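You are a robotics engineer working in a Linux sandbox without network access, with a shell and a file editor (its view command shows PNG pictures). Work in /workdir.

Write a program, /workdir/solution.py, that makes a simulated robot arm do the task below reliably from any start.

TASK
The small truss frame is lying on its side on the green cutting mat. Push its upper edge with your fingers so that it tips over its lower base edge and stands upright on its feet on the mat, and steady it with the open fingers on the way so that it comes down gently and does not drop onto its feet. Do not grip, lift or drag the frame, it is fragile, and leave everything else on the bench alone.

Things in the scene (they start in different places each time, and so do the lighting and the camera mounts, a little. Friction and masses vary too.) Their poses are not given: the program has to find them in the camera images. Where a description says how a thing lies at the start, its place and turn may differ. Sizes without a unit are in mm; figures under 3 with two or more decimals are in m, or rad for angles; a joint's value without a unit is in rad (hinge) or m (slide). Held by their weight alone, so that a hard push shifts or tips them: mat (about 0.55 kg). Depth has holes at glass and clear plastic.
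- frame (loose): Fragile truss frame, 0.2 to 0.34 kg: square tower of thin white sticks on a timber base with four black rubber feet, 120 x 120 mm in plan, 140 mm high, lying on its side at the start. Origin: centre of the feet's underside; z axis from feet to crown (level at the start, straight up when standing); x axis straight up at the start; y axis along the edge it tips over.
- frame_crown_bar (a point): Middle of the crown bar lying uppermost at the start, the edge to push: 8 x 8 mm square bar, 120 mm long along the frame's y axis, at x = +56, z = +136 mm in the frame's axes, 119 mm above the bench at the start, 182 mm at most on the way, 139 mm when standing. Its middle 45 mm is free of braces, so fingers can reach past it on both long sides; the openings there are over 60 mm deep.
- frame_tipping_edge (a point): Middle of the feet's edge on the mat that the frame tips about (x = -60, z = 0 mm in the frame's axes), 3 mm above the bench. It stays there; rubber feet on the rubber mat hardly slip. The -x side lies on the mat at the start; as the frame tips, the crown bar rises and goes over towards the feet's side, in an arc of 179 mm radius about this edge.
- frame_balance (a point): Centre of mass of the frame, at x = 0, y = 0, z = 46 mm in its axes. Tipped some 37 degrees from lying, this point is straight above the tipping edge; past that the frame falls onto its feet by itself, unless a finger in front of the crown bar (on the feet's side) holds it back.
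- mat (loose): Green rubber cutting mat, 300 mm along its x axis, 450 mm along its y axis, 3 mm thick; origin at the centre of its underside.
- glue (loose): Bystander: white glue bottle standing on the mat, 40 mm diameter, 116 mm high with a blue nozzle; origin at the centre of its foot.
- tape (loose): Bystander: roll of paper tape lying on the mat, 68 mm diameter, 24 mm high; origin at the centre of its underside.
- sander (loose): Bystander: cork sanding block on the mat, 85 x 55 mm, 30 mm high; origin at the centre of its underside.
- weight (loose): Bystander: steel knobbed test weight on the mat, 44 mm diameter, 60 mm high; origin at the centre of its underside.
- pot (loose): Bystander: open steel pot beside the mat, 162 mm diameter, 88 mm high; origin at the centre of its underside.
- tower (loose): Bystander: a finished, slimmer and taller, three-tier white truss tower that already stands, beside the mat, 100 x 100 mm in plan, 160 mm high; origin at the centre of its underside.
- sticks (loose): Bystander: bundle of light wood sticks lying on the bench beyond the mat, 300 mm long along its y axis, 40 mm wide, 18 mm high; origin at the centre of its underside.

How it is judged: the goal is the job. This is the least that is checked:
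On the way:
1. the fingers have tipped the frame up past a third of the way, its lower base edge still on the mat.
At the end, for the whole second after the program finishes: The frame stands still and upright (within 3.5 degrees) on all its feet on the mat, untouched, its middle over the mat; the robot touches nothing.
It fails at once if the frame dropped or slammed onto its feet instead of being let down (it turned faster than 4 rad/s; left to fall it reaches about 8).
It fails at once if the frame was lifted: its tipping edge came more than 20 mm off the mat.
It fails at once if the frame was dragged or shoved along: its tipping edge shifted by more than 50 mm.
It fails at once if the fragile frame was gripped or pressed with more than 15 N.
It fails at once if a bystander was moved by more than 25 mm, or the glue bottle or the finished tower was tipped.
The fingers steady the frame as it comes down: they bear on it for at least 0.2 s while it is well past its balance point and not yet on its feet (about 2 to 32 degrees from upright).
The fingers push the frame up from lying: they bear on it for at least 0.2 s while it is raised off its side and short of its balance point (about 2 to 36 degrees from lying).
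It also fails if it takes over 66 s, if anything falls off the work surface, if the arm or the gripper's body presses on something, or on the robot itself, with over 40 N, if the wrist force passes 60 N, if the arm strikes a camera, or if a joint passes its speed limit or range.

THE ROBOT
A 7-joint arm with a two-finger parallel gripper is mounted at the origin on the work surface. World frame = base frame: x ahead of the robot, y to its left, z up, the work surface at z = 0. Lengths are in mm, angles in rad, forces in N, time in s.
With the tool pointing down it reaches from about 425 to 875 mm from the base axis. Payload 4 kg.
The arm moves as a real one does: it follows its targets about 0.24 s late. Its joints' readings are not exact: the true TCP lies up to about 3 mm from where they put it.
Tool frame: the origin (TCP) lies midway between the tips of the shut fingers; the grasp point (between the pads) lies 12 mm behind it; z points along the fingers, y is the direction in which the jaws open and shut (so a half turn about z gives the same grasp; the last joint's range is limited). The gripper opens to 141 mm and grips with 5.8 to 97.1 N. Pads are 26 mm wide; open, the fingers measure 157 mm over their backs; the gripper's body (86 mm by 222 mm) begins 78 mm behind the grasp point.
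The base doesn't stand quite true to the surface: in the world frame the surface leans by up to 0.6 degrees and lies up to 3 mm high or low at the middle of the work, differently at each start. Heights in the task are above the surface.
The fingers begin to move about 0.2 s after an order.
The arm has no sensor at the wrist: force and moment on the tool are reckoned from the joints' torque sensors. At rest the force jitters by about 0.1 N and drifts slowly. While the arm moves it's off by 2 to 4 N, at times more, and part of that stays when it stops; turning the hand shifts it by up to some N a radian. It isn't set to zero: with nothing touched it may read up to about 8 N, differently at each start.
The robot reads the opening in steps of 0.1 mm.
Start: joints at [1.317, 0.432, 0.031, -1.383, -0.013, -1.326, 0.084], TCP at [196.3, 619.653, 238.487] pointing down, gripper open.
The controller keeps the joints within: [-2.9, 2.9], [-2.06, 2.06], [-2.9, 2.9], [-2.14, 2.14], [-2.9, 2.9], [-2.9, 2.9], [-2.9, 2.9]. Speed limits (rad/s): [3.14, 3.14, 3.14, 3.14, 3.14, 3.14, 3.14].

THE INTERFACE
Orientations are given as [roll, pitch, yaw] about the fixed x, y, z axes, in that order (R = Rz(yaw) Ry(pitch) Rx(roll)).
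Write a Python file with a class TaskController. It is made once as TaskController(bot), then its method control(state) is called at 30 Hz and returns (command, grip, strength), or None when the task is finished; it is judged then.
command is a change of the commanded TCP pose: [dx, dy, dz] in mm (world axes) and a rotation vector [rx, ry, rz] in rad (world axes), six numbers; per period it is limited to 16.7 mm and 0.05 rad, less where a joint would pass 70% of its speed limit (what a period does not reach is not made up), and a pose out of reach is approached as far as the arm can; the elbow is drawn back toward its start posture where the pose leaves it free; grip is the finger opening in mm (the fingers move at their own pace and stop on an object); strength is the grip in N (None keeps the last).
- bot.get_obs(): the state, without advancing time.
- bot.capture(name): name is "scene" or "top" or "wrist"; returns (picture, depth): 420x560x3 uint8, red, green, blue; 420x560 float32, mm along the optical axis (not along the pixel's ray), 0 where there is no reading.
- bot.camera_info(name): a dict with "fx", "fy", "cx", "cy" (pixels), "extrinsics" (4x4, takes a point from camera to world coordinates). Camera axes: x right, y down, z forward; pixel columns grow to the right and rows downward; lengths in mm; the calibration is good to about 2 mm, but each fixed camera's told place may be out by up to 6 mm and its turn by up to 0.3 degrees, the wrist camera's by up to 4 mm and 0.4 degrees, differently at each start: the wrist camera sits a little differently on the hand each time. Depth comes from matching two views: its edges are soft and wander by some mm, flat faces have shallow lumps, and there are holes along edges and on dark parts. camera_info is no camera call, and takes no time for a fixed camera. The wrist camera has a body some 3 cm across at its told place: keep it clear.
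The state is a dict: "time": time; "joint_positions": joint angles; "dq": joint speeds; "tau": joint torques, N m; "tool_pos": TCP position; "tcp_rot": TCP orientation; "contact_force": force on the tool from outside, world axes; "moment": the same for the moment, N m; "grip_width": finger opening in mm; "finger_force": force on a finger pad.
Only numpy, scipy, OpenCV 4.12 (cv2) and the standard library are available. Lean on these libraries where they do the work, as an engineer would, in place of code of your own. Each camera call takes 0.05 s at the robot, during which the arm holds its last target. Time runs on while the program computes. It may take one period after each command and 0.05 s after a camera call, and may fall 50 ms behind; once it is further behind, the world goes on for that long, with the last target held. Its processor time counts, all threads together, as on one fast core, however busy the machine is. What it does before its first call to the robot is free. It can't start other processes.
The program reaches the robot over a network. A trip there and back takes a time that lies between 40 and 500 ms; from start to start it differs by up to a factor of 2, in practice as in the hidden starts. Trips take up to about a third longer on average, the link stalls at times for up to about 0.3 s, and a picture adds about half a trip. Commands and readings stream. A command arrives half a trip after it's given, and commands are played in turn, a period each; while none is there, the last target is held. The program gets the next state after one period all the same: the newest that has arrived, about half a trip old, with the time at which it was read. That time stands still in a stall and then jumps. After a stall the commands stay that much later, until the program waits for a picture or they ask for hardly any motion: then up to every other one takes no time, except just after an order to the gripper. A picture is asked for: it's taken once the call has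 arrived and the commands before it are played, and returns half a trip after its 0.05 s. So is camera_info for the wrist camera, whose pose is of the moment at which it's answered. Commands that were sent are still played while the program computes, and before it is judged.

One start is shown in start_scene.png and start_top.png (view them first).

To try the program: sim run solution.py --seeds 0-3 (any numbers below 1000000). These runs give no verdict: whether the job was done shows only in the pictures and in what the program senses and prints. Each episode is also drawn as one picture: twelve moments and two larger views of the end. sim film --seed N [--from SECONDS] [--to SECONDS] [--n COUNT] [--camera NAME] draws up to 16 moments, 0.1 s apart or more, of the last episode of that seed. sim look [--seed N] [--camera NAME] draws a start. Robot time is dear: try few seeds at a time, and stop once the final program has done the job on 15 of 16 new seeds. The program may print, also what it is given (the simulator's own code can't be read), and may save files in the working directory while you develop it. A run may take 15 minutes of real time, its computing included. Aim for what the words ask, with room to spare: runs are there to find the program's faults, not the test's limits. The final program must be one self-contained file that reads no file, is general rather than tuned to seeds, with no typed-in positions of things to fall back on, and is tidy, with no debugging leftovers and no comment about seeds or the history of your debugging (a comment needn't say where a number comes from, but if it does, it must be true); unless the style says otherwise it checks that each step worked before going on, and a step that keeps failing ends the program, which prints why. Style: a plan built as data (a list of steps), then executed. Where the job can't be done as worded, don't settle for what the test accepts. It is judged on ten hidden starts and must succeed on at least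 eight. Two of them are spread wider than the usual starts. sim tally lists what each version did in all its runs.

View /workdir/start_scene.png

View /workdir/start_top.png

```bash
cd /workdir; ls -la; sim --help; sim run --help; sim look --help; nproc; python3 -c "import matplotlib; print('mpl')"
```

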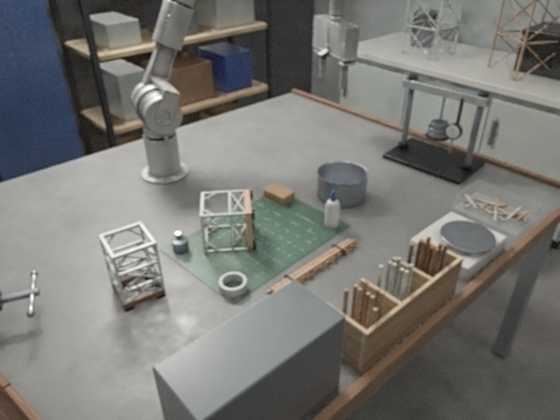

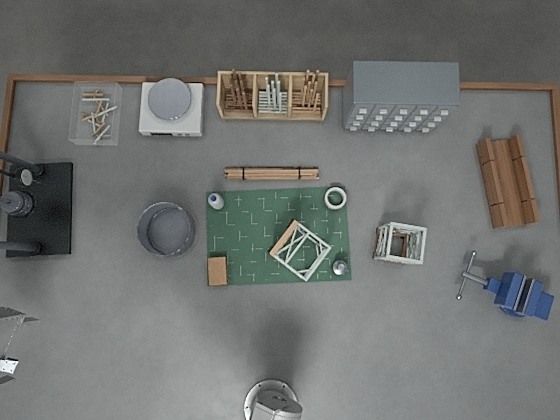

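```text
total 644
drwxr-xr-x  3 agent agent   4096 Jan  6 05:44 .
drwxr-xr-x 23 root  root    4096 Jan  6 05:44 ..
drwxr-xr-x  2 agent agent   4096 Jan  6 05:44 pics
-rw-r--r--  1 agent agent 316140 Jan  1  1970 start_scene.png
-rw-r--r--  1 agent agent 325439 Jan  1  1970 start_top.png
usage: sim [-h] {run,look,film,tally} ...

positional arguments:
  {run,look,film,tally}

options:
  -h, --help            show this help message and exit
usage: sim run [-h] [--seeds SEEDS] [--film] program

positional arguments:
  program

options:
  -h, --help     show this help message and exit
  --seeds SEEDS
  --film
usage: sim look [-h] [--seed SEED] [--camera CAMERA]

options:
  -h, --help       show this help message and exit
  --seed SEED
  --camera CAMERA
4
Traceback (most recent call last):
  File "<string>", line 1, in <module>
    import matplotlib; print('mpl')
    ^^^^^^^^^^^^^^^^^
ModuleNotFoundError: No module named 'matplotlib'
```

```bash
cd /workdir; mkdir -p data; cat > probe.py <<'E'
import numpy as np, pickle, time
class TaskController:
    def __init__(s,bot):
        s.bot=bot; d={}
        st=bot.get_obs(); print(st)
        for n in ("scene","top","wrist"):
            d[n]=(bot.capture(n),bot.camera_info(n)); print(n,d[n][1], bot.get_obs()['time'])
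        d['st']=st
        import os
        k=len(os.listdir('data'))
        pickle.dump(d,open('data/p%d_%d.pkl'%(k,int(time.time()*1000)%100000),'wb'))
    def control(s,st): return None
E
sim run probe.py --seeds 0-1; ls data pics; for s in 2 3 4 5 6 7; do sim look --seed $s --camera top; done
```

```text
seed 0: ran (1.87 s)
  peaks (forces smoothed over 0.04 s; joint_speed as a share of its limit): {'wrist_N': 0.02, 'joint_speed': 0.0}
  printed:
    {'time': 0.0, 'joint_positions': array([ 1.31545608,  0.43251903,  0.03425364, -1.3881922 , -0.01322851,
           -1.3235846 ,  0.08564239]), 'dq': array([-1.09855525e-03, -7.83233257e-04, -8.28139517e-04,  2.27860114e-04,
            2.88271786e-04,  1.80046312e-03,  1.44760321e-05]), 'tau': array([  0.605655  , -47.1488071 ,  -1.45168863,  15.35224979,
            -1.22304774,  -0.92736834,  -0.13423978]), 'tool_pos': array([194.93583893, 618.83391609, 236.20815161]), 'tcp_rot': array([-3.14027110e+00,  2.57642053e-03,  1.26418748e+00]), 'contact_force': array([ 2.01460606,  2.55344936, -4.19291153]), 'moment': array([ 0.32102115, -0.51490019, -0.16083166]), 'finger_force': 0.0, 'grip_width': 140.452}
    scene {'fx': 475.7143829297697, 'fy': 475.7143829297697, 'cx': 280.0148995070231, 'cy': 211.52172486365595, 'extrinsics': array([[ 6.47939869e-01,  4.40857681e-01, -6.21142842e-01,
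             1.35623479e+03],
           [ 7.61661188e-01, -3.67730760e-01,  5.33522561e-01,
            -6.72123943e+02],
           [ 6.79419002e-03, -8.18790934e-01, -5.74051606e-01,
             8.26092296e+02],
           [ 0.00000000e+00,  0.00000000e+00,  0.00000000e+00,
             1.00000000e+00]])} 0.1167
    top {'fx': 390.9034927388123, 'fy': 390.9034927388123, 'cx': 272.7324876288005, 'cy': 209.80107152982006, 'extrinsics': array([[-7.31427214e-03, -9.87665875e-01,  1.56405311e-01,
             3.97995593e+02],
           [-9.99966326e-01,  7.80626264e-03,  2.53158525e-03,
            -1.06608694e+01],
           [-3.72130130e-03, -1.56381528e-01, -9.87689713e-01,
             1.22547735e+03],
           [ 0.00000000e+00,  0.00000000e+00,  0.00000000e+00,
             1.00000000e+00]])} 0.2667
    wrist {'fx': 471.48185648548633, 'fy': 471.48185648548633, 'cx': 278.3882719384136, 'cy': 207.63257340555174, 'extrinsics': array([[ 9.53180383e-01, -2.95184781e-01, -6.56742086e-02,
             2.10178400e+02],
           [-3.02400113e-01, -9.31251487e-01, -2.03285119e-01,
             6.83654343e+02],
           [-1.15253110e-03,  2.13627276e-01, -9.76914561e-01,
             4.32778385e+02],
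           [ 0.00000000e+00,  0.00000000e+00,  0.00000000e+00,
             1.00000000e+00]])} 0.5333
seed 1: ran (1.69 s)
  peaks (forces smoothed over 0.04 s; joint_speed as a share of its limit): {'wrist_N': 0.32, 'joint_speed': 0.0}
  printed:
    {'time': 0.0, 'joint_positions': array([ 1.3202709 ,  0.43739064,  0.0341049 , -1.383434  , -0.01325379,
           -1.32358718,  0.08579333]), 'dq': array([-8.22261868e-03, -1.84870146e-04, -5.40951371e-03,  9.48241455e-04,
           -5.87153055e-03,  8.47511645e-05, -8.07082793e-04]), 'tau': array([  0.42828762, -33.88338411,  -1.33413713,  20.33737084,
            -1.65204977,   0.49513699,  -0.14272111]), 'tool_pos': array([192.55219761, 621.87348798, 235.09683188]), 'tcp_rot': array([-3.14021743e+00,  2.69749393e-03,  1.26865435e+00]), 'contact_force': array([ 0.01594822, -3.3744383 , -1.10656541]), 'moment': array([-0.15948476,  0.04268344, -0.15486723]), 'finger_force': 0.0, 'grip_width': 140.452}
    scene {'fx': 475.7143829297697, 'fy': 475.7143829297697, 'cx': 280.0148995070231, 'cy': 211.52172486365595, 'extrinsics': array([[ 6.59914078e-01,  4.12784592e-01, -6.27791597e-01,
             1.36538355e+03],
           [ 7.51337514e-01, -3.59980990e-01,  5.53087359e-01,
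            -6.88499259e+02],
           [ 2.31289922e-03, -8.36673513e-01, -5.47697072e-01,
             7.82611185e+02],
           [ 0.00000000e+00,  0.00000000e+00,  0.00000000e+00,
             1.00000000e+00]])} 0.1
    top {'fx': 390.9034927388123, 'fy': 390.9034927388123, 'cx': 272.7324876288005, 'cy': 209.80107152982006, 'extrinsics': array([[-1.99507869e-02, -9.87396253e-01,  1.57005116e-01,
             3.90587800e+02],
           [-9.99795377e-01,  2.02280715e-02,  1.68258848e-04,
             7.41510754e+00],
           [-3.34204887e-03, -1.56969632e-01, -9.87597775e-01,
             1.24528700e+03],
           [ 0.00000000e+00,  0.00000000e+00,  0.00000000e+00,
             1.00000000e+00]])} 0.2167
    wrist {'fx': 471.48185648548633, 'fy': 471.48185648548633, 'cx': 278.3882719384136, 'cy': 207.63257340555174, 'extrinsics': array([[ 9.54516005e-01, -2.91011242e-01, -6.48972440e-02,
             2.07518078e+02],
           [-2.98157036e-01, -9.32539884e-01, -2.03646133e-01,
             6.86799033e+02],
           [-1.25595409e-03,  2.13733064e-01, -9.76891294e-01,
             4.31664500e+02],
           [ 0.00000000e+00,  0.00000000e+00,  0.00000000e+00,
             1.00000000e+00]])} 0.375
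2 run
data:
p0_83142.pkl
p1_83344.pkl

pics:
picture: /workdir/pics/look_1.png
picture: /workdir/pics/look_2.png
picture: /workdir/pics/look_3.png
picture: /workdir/pics/look_4.png
picture: /workdir/pics/look_5.png
picture: /workdir/pics/look_6.png
```

```bash
cd /workdir; ls pics; python3 -c "
import cv2,numpy as np,pickle,glob
im=[cv2.imread('pics/look_%d.png'%i) for i in range(1,7)]
print(im[0].shape)
cv2.imwrite('v.png',np.vstack([np.hstack(im[:3]),np.hstack(im[3:])]))
d=pickle.load(open(sorted(glob.glob('data/p*'))[0],'rb'))
r=[]
for n in ('scene','top','wrist'):
  (c,z),i=d[n]
  v,u=np.mgrid[:420,:560]
  P=np.stack([(u-i['cx'])/i['fx']*z,(v-i['cy'])/i['fy']*z,z],-1)@i['extrinsics'][:3,:3].T+i['extrinsics'][:3,3]
  h=cv2.applyColorMap(np.clip((P[...,2]+20)*255/200,0,255).astype('uint8'),cv2.COLORMAP_TURBO);h[z==0]=0
  r.append(np.vstack([c[...,::-1],h]))
cv2.imwrite('v2.png',np.hstack(r))
"
```

View /workdir/v.png

View /workdir/v2.png

```text
look_1.png
look_2.png
look_3.png
look_4.png
look_5.png
look_6.png
(420, 560, 3)
```

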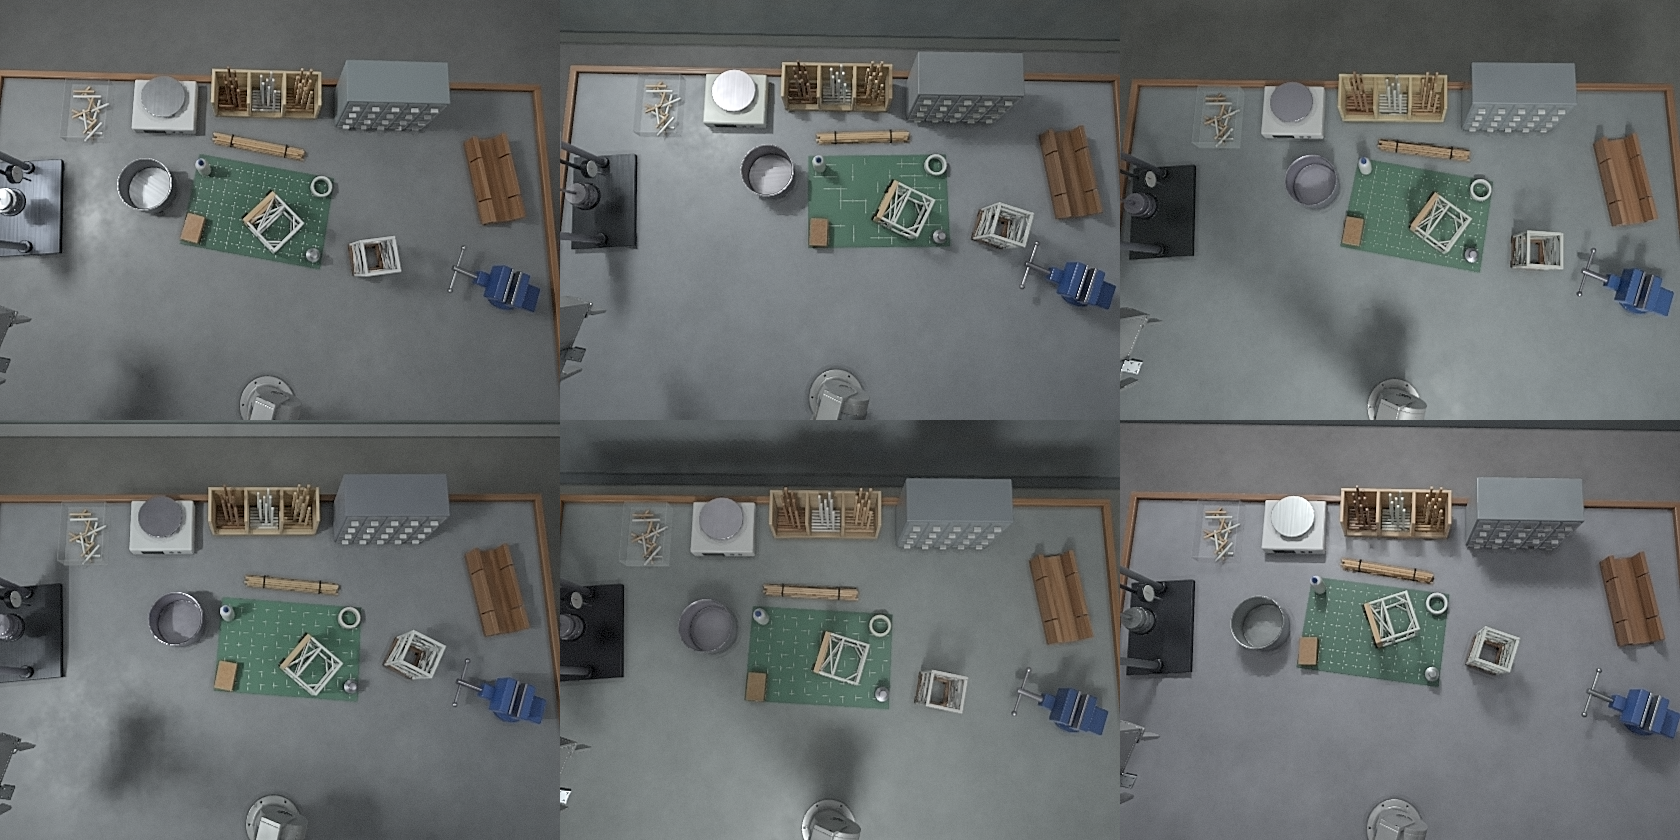

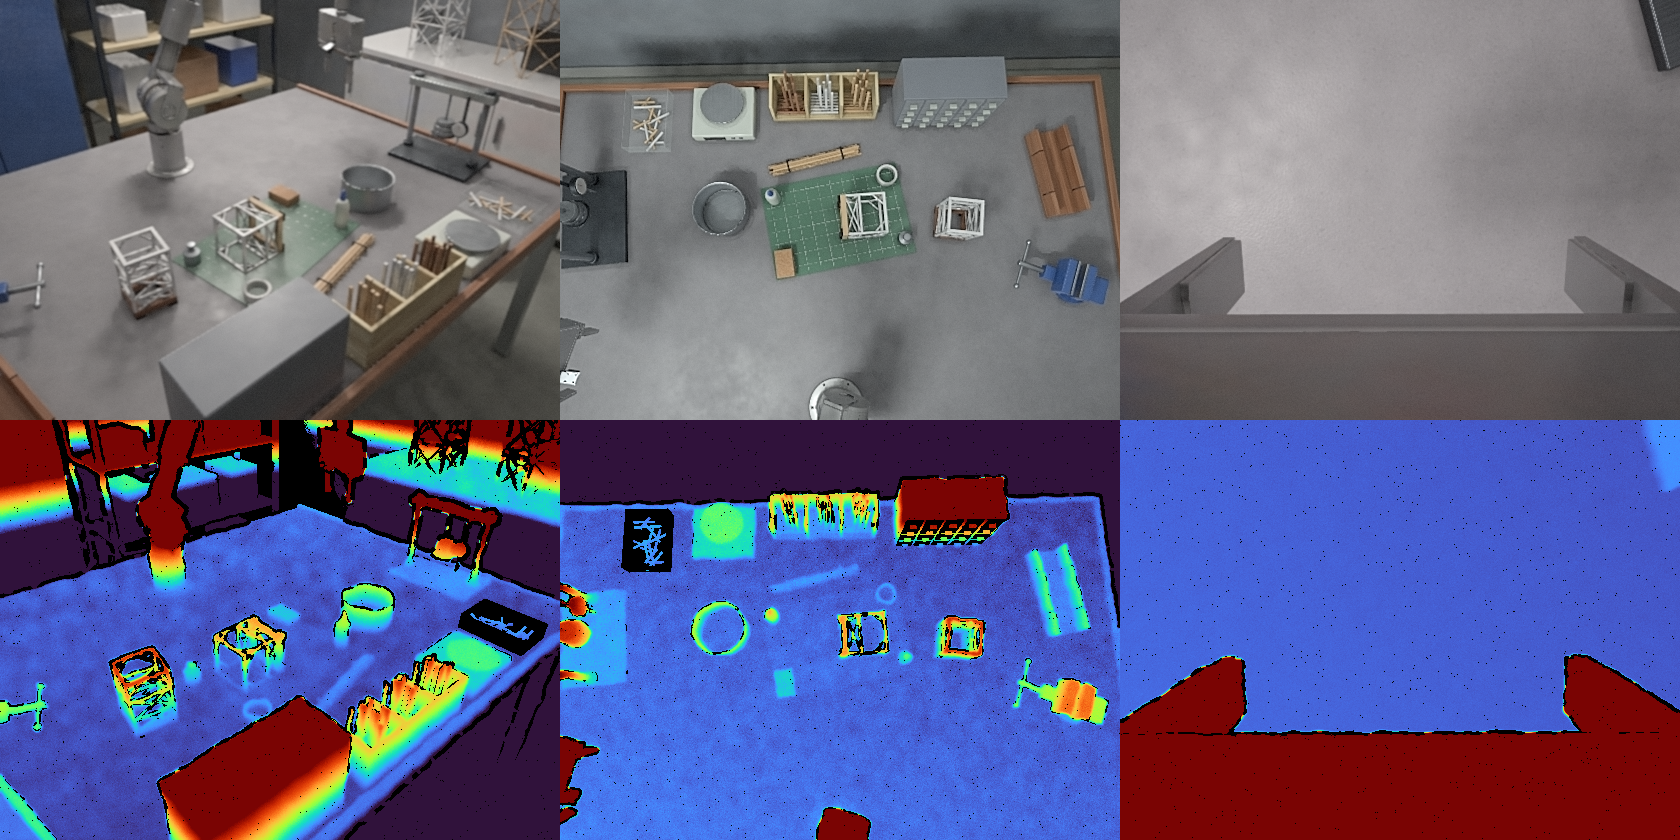

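```bash
cd /workdir; cat > common.py <<'E'
import numpy as np, cv2
from scipy.spatial.transform import Rotation as Rot
def cloud(z,i):
    v,u=np.mgrid[:z.shape[0],:z.shape[1]]
    E=np.asarray(i['extrinsics'])
    return np.stack([(u-i['cx'])/i['fx']*z,(v-i['cy'])/i['fy']*z,z],-1)@E[:3,:3].T+E[:3,3]
def coarse(c,z,i):
    P=cloud(z,i); hsv=cv2.cvtColor(c,cv2.COLOR_RGB2HSV)
    g=((hsv[...,0]>50)&(hsv[...,0]<95)&(hsv[...,1]>60)&(z>0)&(abs(P[...,2])<25)).astype('uint8')
    g=cv2.morphologyEx(g,cv2.MORPH_CLOSE,np.ones((5,5)))
    n,l,s,_=cv2.connectedComponentsWithStats(g); m=l==1+np.argmax(s[1:,4])
    rect=cv2.minAreaRect(P[m][:,:2].astype('f4')); z0=np.median(P[m][:,2])
    a=np.radians(rect[2]); q=(P[...,:2]-rect[0])@np.array([[np.cos(a),-np.sin(a)],[np.sin(a),np.cos(a)]])
    ins=(abs(q)<np.array(rect[1])/2+10).all(-1)&(z>0)&(P[...,2]-z0>85)&(P[...,2]-z0<140)
    n,l,s,_=cv2.connectedComponentsWithStats(cv2.dilate(ins.astype('uint8'),np.ones((5,5))))
    f=ins&(l==1+np.argmax(s[1:,4]))
    r=cv2.minAreaRect(P[f][:,:2].astype('f4'))
    t=f&(hsv[...,0]<25)&(hsv[...,1]>55)
    d=P[t][:,:2].mean(0)-r[0]
    an=np.radians(r[2])+np.arange(4)*np.pi/2
    an=an[np.argmax(np.cos(an)*d[0]+np.sin(an)*d[1])]
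    print('mat',rect,z0,'frame',r,t.sum(),d,np.degrees(an))
    return np.array(r[0]),an,z0
E
cat > probe.py <<E
$(cat common.py)
import pickle,os,time
class TaskController:
    def __init__(s,bot):
        s.bot=bot; s.st=bot.get_obs(); s.p=s.st['tool_pos'].copy(); s.R=Rot.from_euler('xyz',s.st['tcp_rot']); s.g=141; s.d={}; s.gen=s.run()
    def snap(s,k,n):
        s.d[k]=(s.bot.capture(n),s.bot.camera_info(n),s.bot.get_obs()); print(k,s.d[k][2]['time'],s.d[k][2]['tool_pos']-s.p,(Rot.from_euler('xyz',s.d[k][2]['tcp_rot'])*s.R.inv()).as_rotvec(),s.d[k][2]['contact_force'],s.d[k][2]['joint_positions'].round(2))
    def move(s,p,yaw,T,w=35):
        R=Rot.from_euler('xyz',[np.pi,0,yaw]); dp=np.array(p)-s.p; dr=(R*s.R.inv()).as_rotvec(); n=int(T*30)
        t=np.linspace(0,1,n+1); t=np.diff(t*t*(3-2*t))
        for k in t: yield np.r_[dp*k,dr*k]
        s.p=np.array(p,float); s.R=R
        for k in range(w): yield np.zeros(6)
    def run(s):
        s.snap('top','top'); s.snap('scene','scene')
        c,an,z0=coarse(*s.d['top'][0],s.d['top'][1])
        u=np.array([np.cos(an),np.sin(an)]); yaw=an-np.pi/2
        bar=c-u*66
        yield from s.move([450,380,290],0.7,1.8,0)
        yield from s.move([*c,230],yaw,2.5)
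        s.snap('w0','wrist')
        s.g=36
        yield from s.move([*(c-u*30),170],yaw,1.2)
        s.snap('w1','wrist')
        yield from s.move([*bar,145],yaw,1)
        s.snap('w2','wrist'); s.snap('s2','scene')
        s.g=20
        yield from s.move([*bar,145],yaw,.2)
        s.snap('w3','wrist')
        pickle.dump(s.d,open('data/q%d.pkl'%(int(time.time()*1000)%1000000),'wb'))
    def control(s,st):
        s.st=st; c=next(s.gen,None)
        return None if c is None else (c,s.g,10)
E
python3 -c "
from common import *
import pickle,glob
for f in glob.glob('data/p*'):
  d=pickle.load(open(f,'rb'));coarse(*d['top'][0],d['top'][1])
" && sim run probe.py --seeds 2-3; ls data pics
```

```text
mat ((548.6353759765625, -5.9718475341796875), (305.62713623046875, 438.88531494140625), 10.700675010681152) 4.873580565511247 frame ((557.556884765625, -43.486873626708984), (121.34678649902344, 65.89865112304688), 1.7520867586135864) 126 [-5.58983469 19.80817337] 91.75208675861359
mat ((538.565185546875, -21.027725219726562), (443.3002624511719, 292.44549560546875), 78.43427276611328) 9.49767917232748 frame ((560.4088134765625, -82.77439880371094), (124.15650939941406, 141.76776123046875), 7.313270092010498) 177 [-13.78727325  55.61585915] 97.3132700920105
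seed 2: ran (14.52 s)
  peaks (forces smoothed over 0.04 s; joint_speed as a share of its limit): {'wrist_N': 1.78, 'joint_speed': 0.13}
  printed:
    top 0.225 [0.02929736 0.0272696  0.05249098] [ 8.49011328e-05 -6.68703712e-05  2.80017011e-06] [-0.23335213 -0.92436235 -4.06263609] [ 1.31  0.43  0.03 -1.38 -0.01 -1.32  0.09]
    scene 0.4 [0.03751583 0.03916761 0.06619038] [ 1.10165539e-04 -8.57944933e-05  4.61349533e-06] [-0.09110438 -0.92279222 -4.09269384] [ 1.31  0.43  0.03 -1.38 -0.01 -1.32  0.09]
    mat ((567.4880981445312, 41.53759765625), (443.14892578125, 343.12353515625), 80.91854095458984) 4.077570697761985 frame ((548.97314453125, -2.7525177001953125), (143.4219207763672, 123.07433319091797), 46.81623077392578) 150 [30.88116299 39.10857996] 46.81623077392578
    w0 6.25 [ 0.27422482 -1.34183032  0.24179994] [0.00036583 0.00281268 0.00047798] [-1.69544718 -0.14442622 -3.45167116] [ 0.28  0.31 -0.26 -1.61  0.08 -1.24  0.76]
    w1 8.8667 [ 0.28119974 -1.22344266  0.15256392] [0.00029581 0.00290994 0.00073576] [-1.34418997 -1.97176399 -4.04990403] [ 0.17  0.29 -0.15 -1.76  0.05 -1.09  0.75]
    w2 11.3667 [ 0.25848643 -1.22300689  0.22304015] [0.00030951 0.0028545  0.0007697 ] [-0.96956201 -1.51280009 -3.67445144] [ 0.09  0.27 -0.12 -1.85  0.04 -1.02  0.71]
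    s2 11.5333 [ 0.26132188 -1.22348839  0.22165328] [0.0003099  0.00285589 0.00073482] [-1.00726781 -1.587452   -3.73087301] [ 0.09  0.27 -0.12 -1.85  0.04 -1.02  0.71]
    w3 13.175 [ 0.27445843 -1.21943455  0.22142643] [0.0003082  0.00281212 0.00071885] [-0.9036407  -1.86709295 -3.60291014] [ 0.08  0.27 -0.11 -1.85  0.03 -1.02  0.71]
seed 3: ran (14.23 s)
  peaks (forces smoothed over 0.04 s; joint_speed as a share of its limit): {'wrist_N': 1.68, 'joint_speed': 0.17}
  printed:
    top 0.1167 [0.0533967  0.01898274 0.03484902] [ 6.04805545e-05 -5.17017979e-05 -5.19576009e-05] [0.72924361 0.55950449 0.95003698] [ 1.31  0.44  0.03 -1.38 -0.01 -1.32  0.09]
    scene 0.2917 [0.03766156 0.04790907 0.05322422] [ 1.10366990e-04 -4.90363811e-05 -2.36911122e-05] [0.7754434  0.71405256 1.49753554] [ 1.31  0.44  0.03 -1.38 -0.01 -1.32  0.09]
    mat ((576.9248046875, -127.75407409667969), (349.068603515625, 444.9946594238281), 4.179017543792725) 3.8775866779552643 frame ((581.2924194335938, -157.13986206054688), (72.51819610595703, 126.9193115234375), 71.406494140625) 131 [ 3.43036475 19.38562333] 71.406494140625
    w0 5.9917 [ 1.19446668 -0.24935325  3.6402879 ] [-0.00526885 -0.00128803  0.00360877] [ 2.61924987 -1.27474029 -0.35465872] [-0.02  0.39 -0.22 -1.48  0.08 -1.28  0.07]
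    w1 8.675 [ 0.92525327 -1.23174336  3.56609843] [-0.00533713 -0.00128082  0.00196501] [ 1.47620133 -1.14614    -0.86379309] [-0.15  0.41 -0.11 -1.58  0.04 -1.15  0.05]
    w2 11.0667 [ 0.88292992 -1.21701789  2.95366898] [-0.00516036 -0.0003873   0.00203847] [ 1.70856728 -1.08935211 -0.16170975] [-0.24  0.42 -0.07 -1.62  0.02 -1.09  0.01]
    s2 11.3 [ 0.91183913 -1.31163733  3.48646535] [-0.00532415 -0.00122238  0.00182713] [ 1.54874486 -1.33953578 -0.78571117] [-0.25  0.42 -0.06 -1.62  0.02 -1.09  0.01]
    w3 12.9 [ 0.92438004 -1.2220624   3.59157091] [-0.00534758 -0.00130177  0.00196466] [ 1.13273085 -0.83627687 -1.31352367] [-0.26  0.42 -0.05 -1.63  0.02 -1.09  0.01]
seed 2 drawn, picture: /workdir/pics/film_4_2.png
seed 3 drawn, picture: /workdir/pics/film_4_3.png
2 run
data:
p0_83142.pkl
p1_83344.pkl
q392937.pkl
q393121.pkl

pics:
film_4_2.png
film_4_3.png
look_1.png
look_2.png
look_3.png
look_4.png
look_5.png
look_6.png
```

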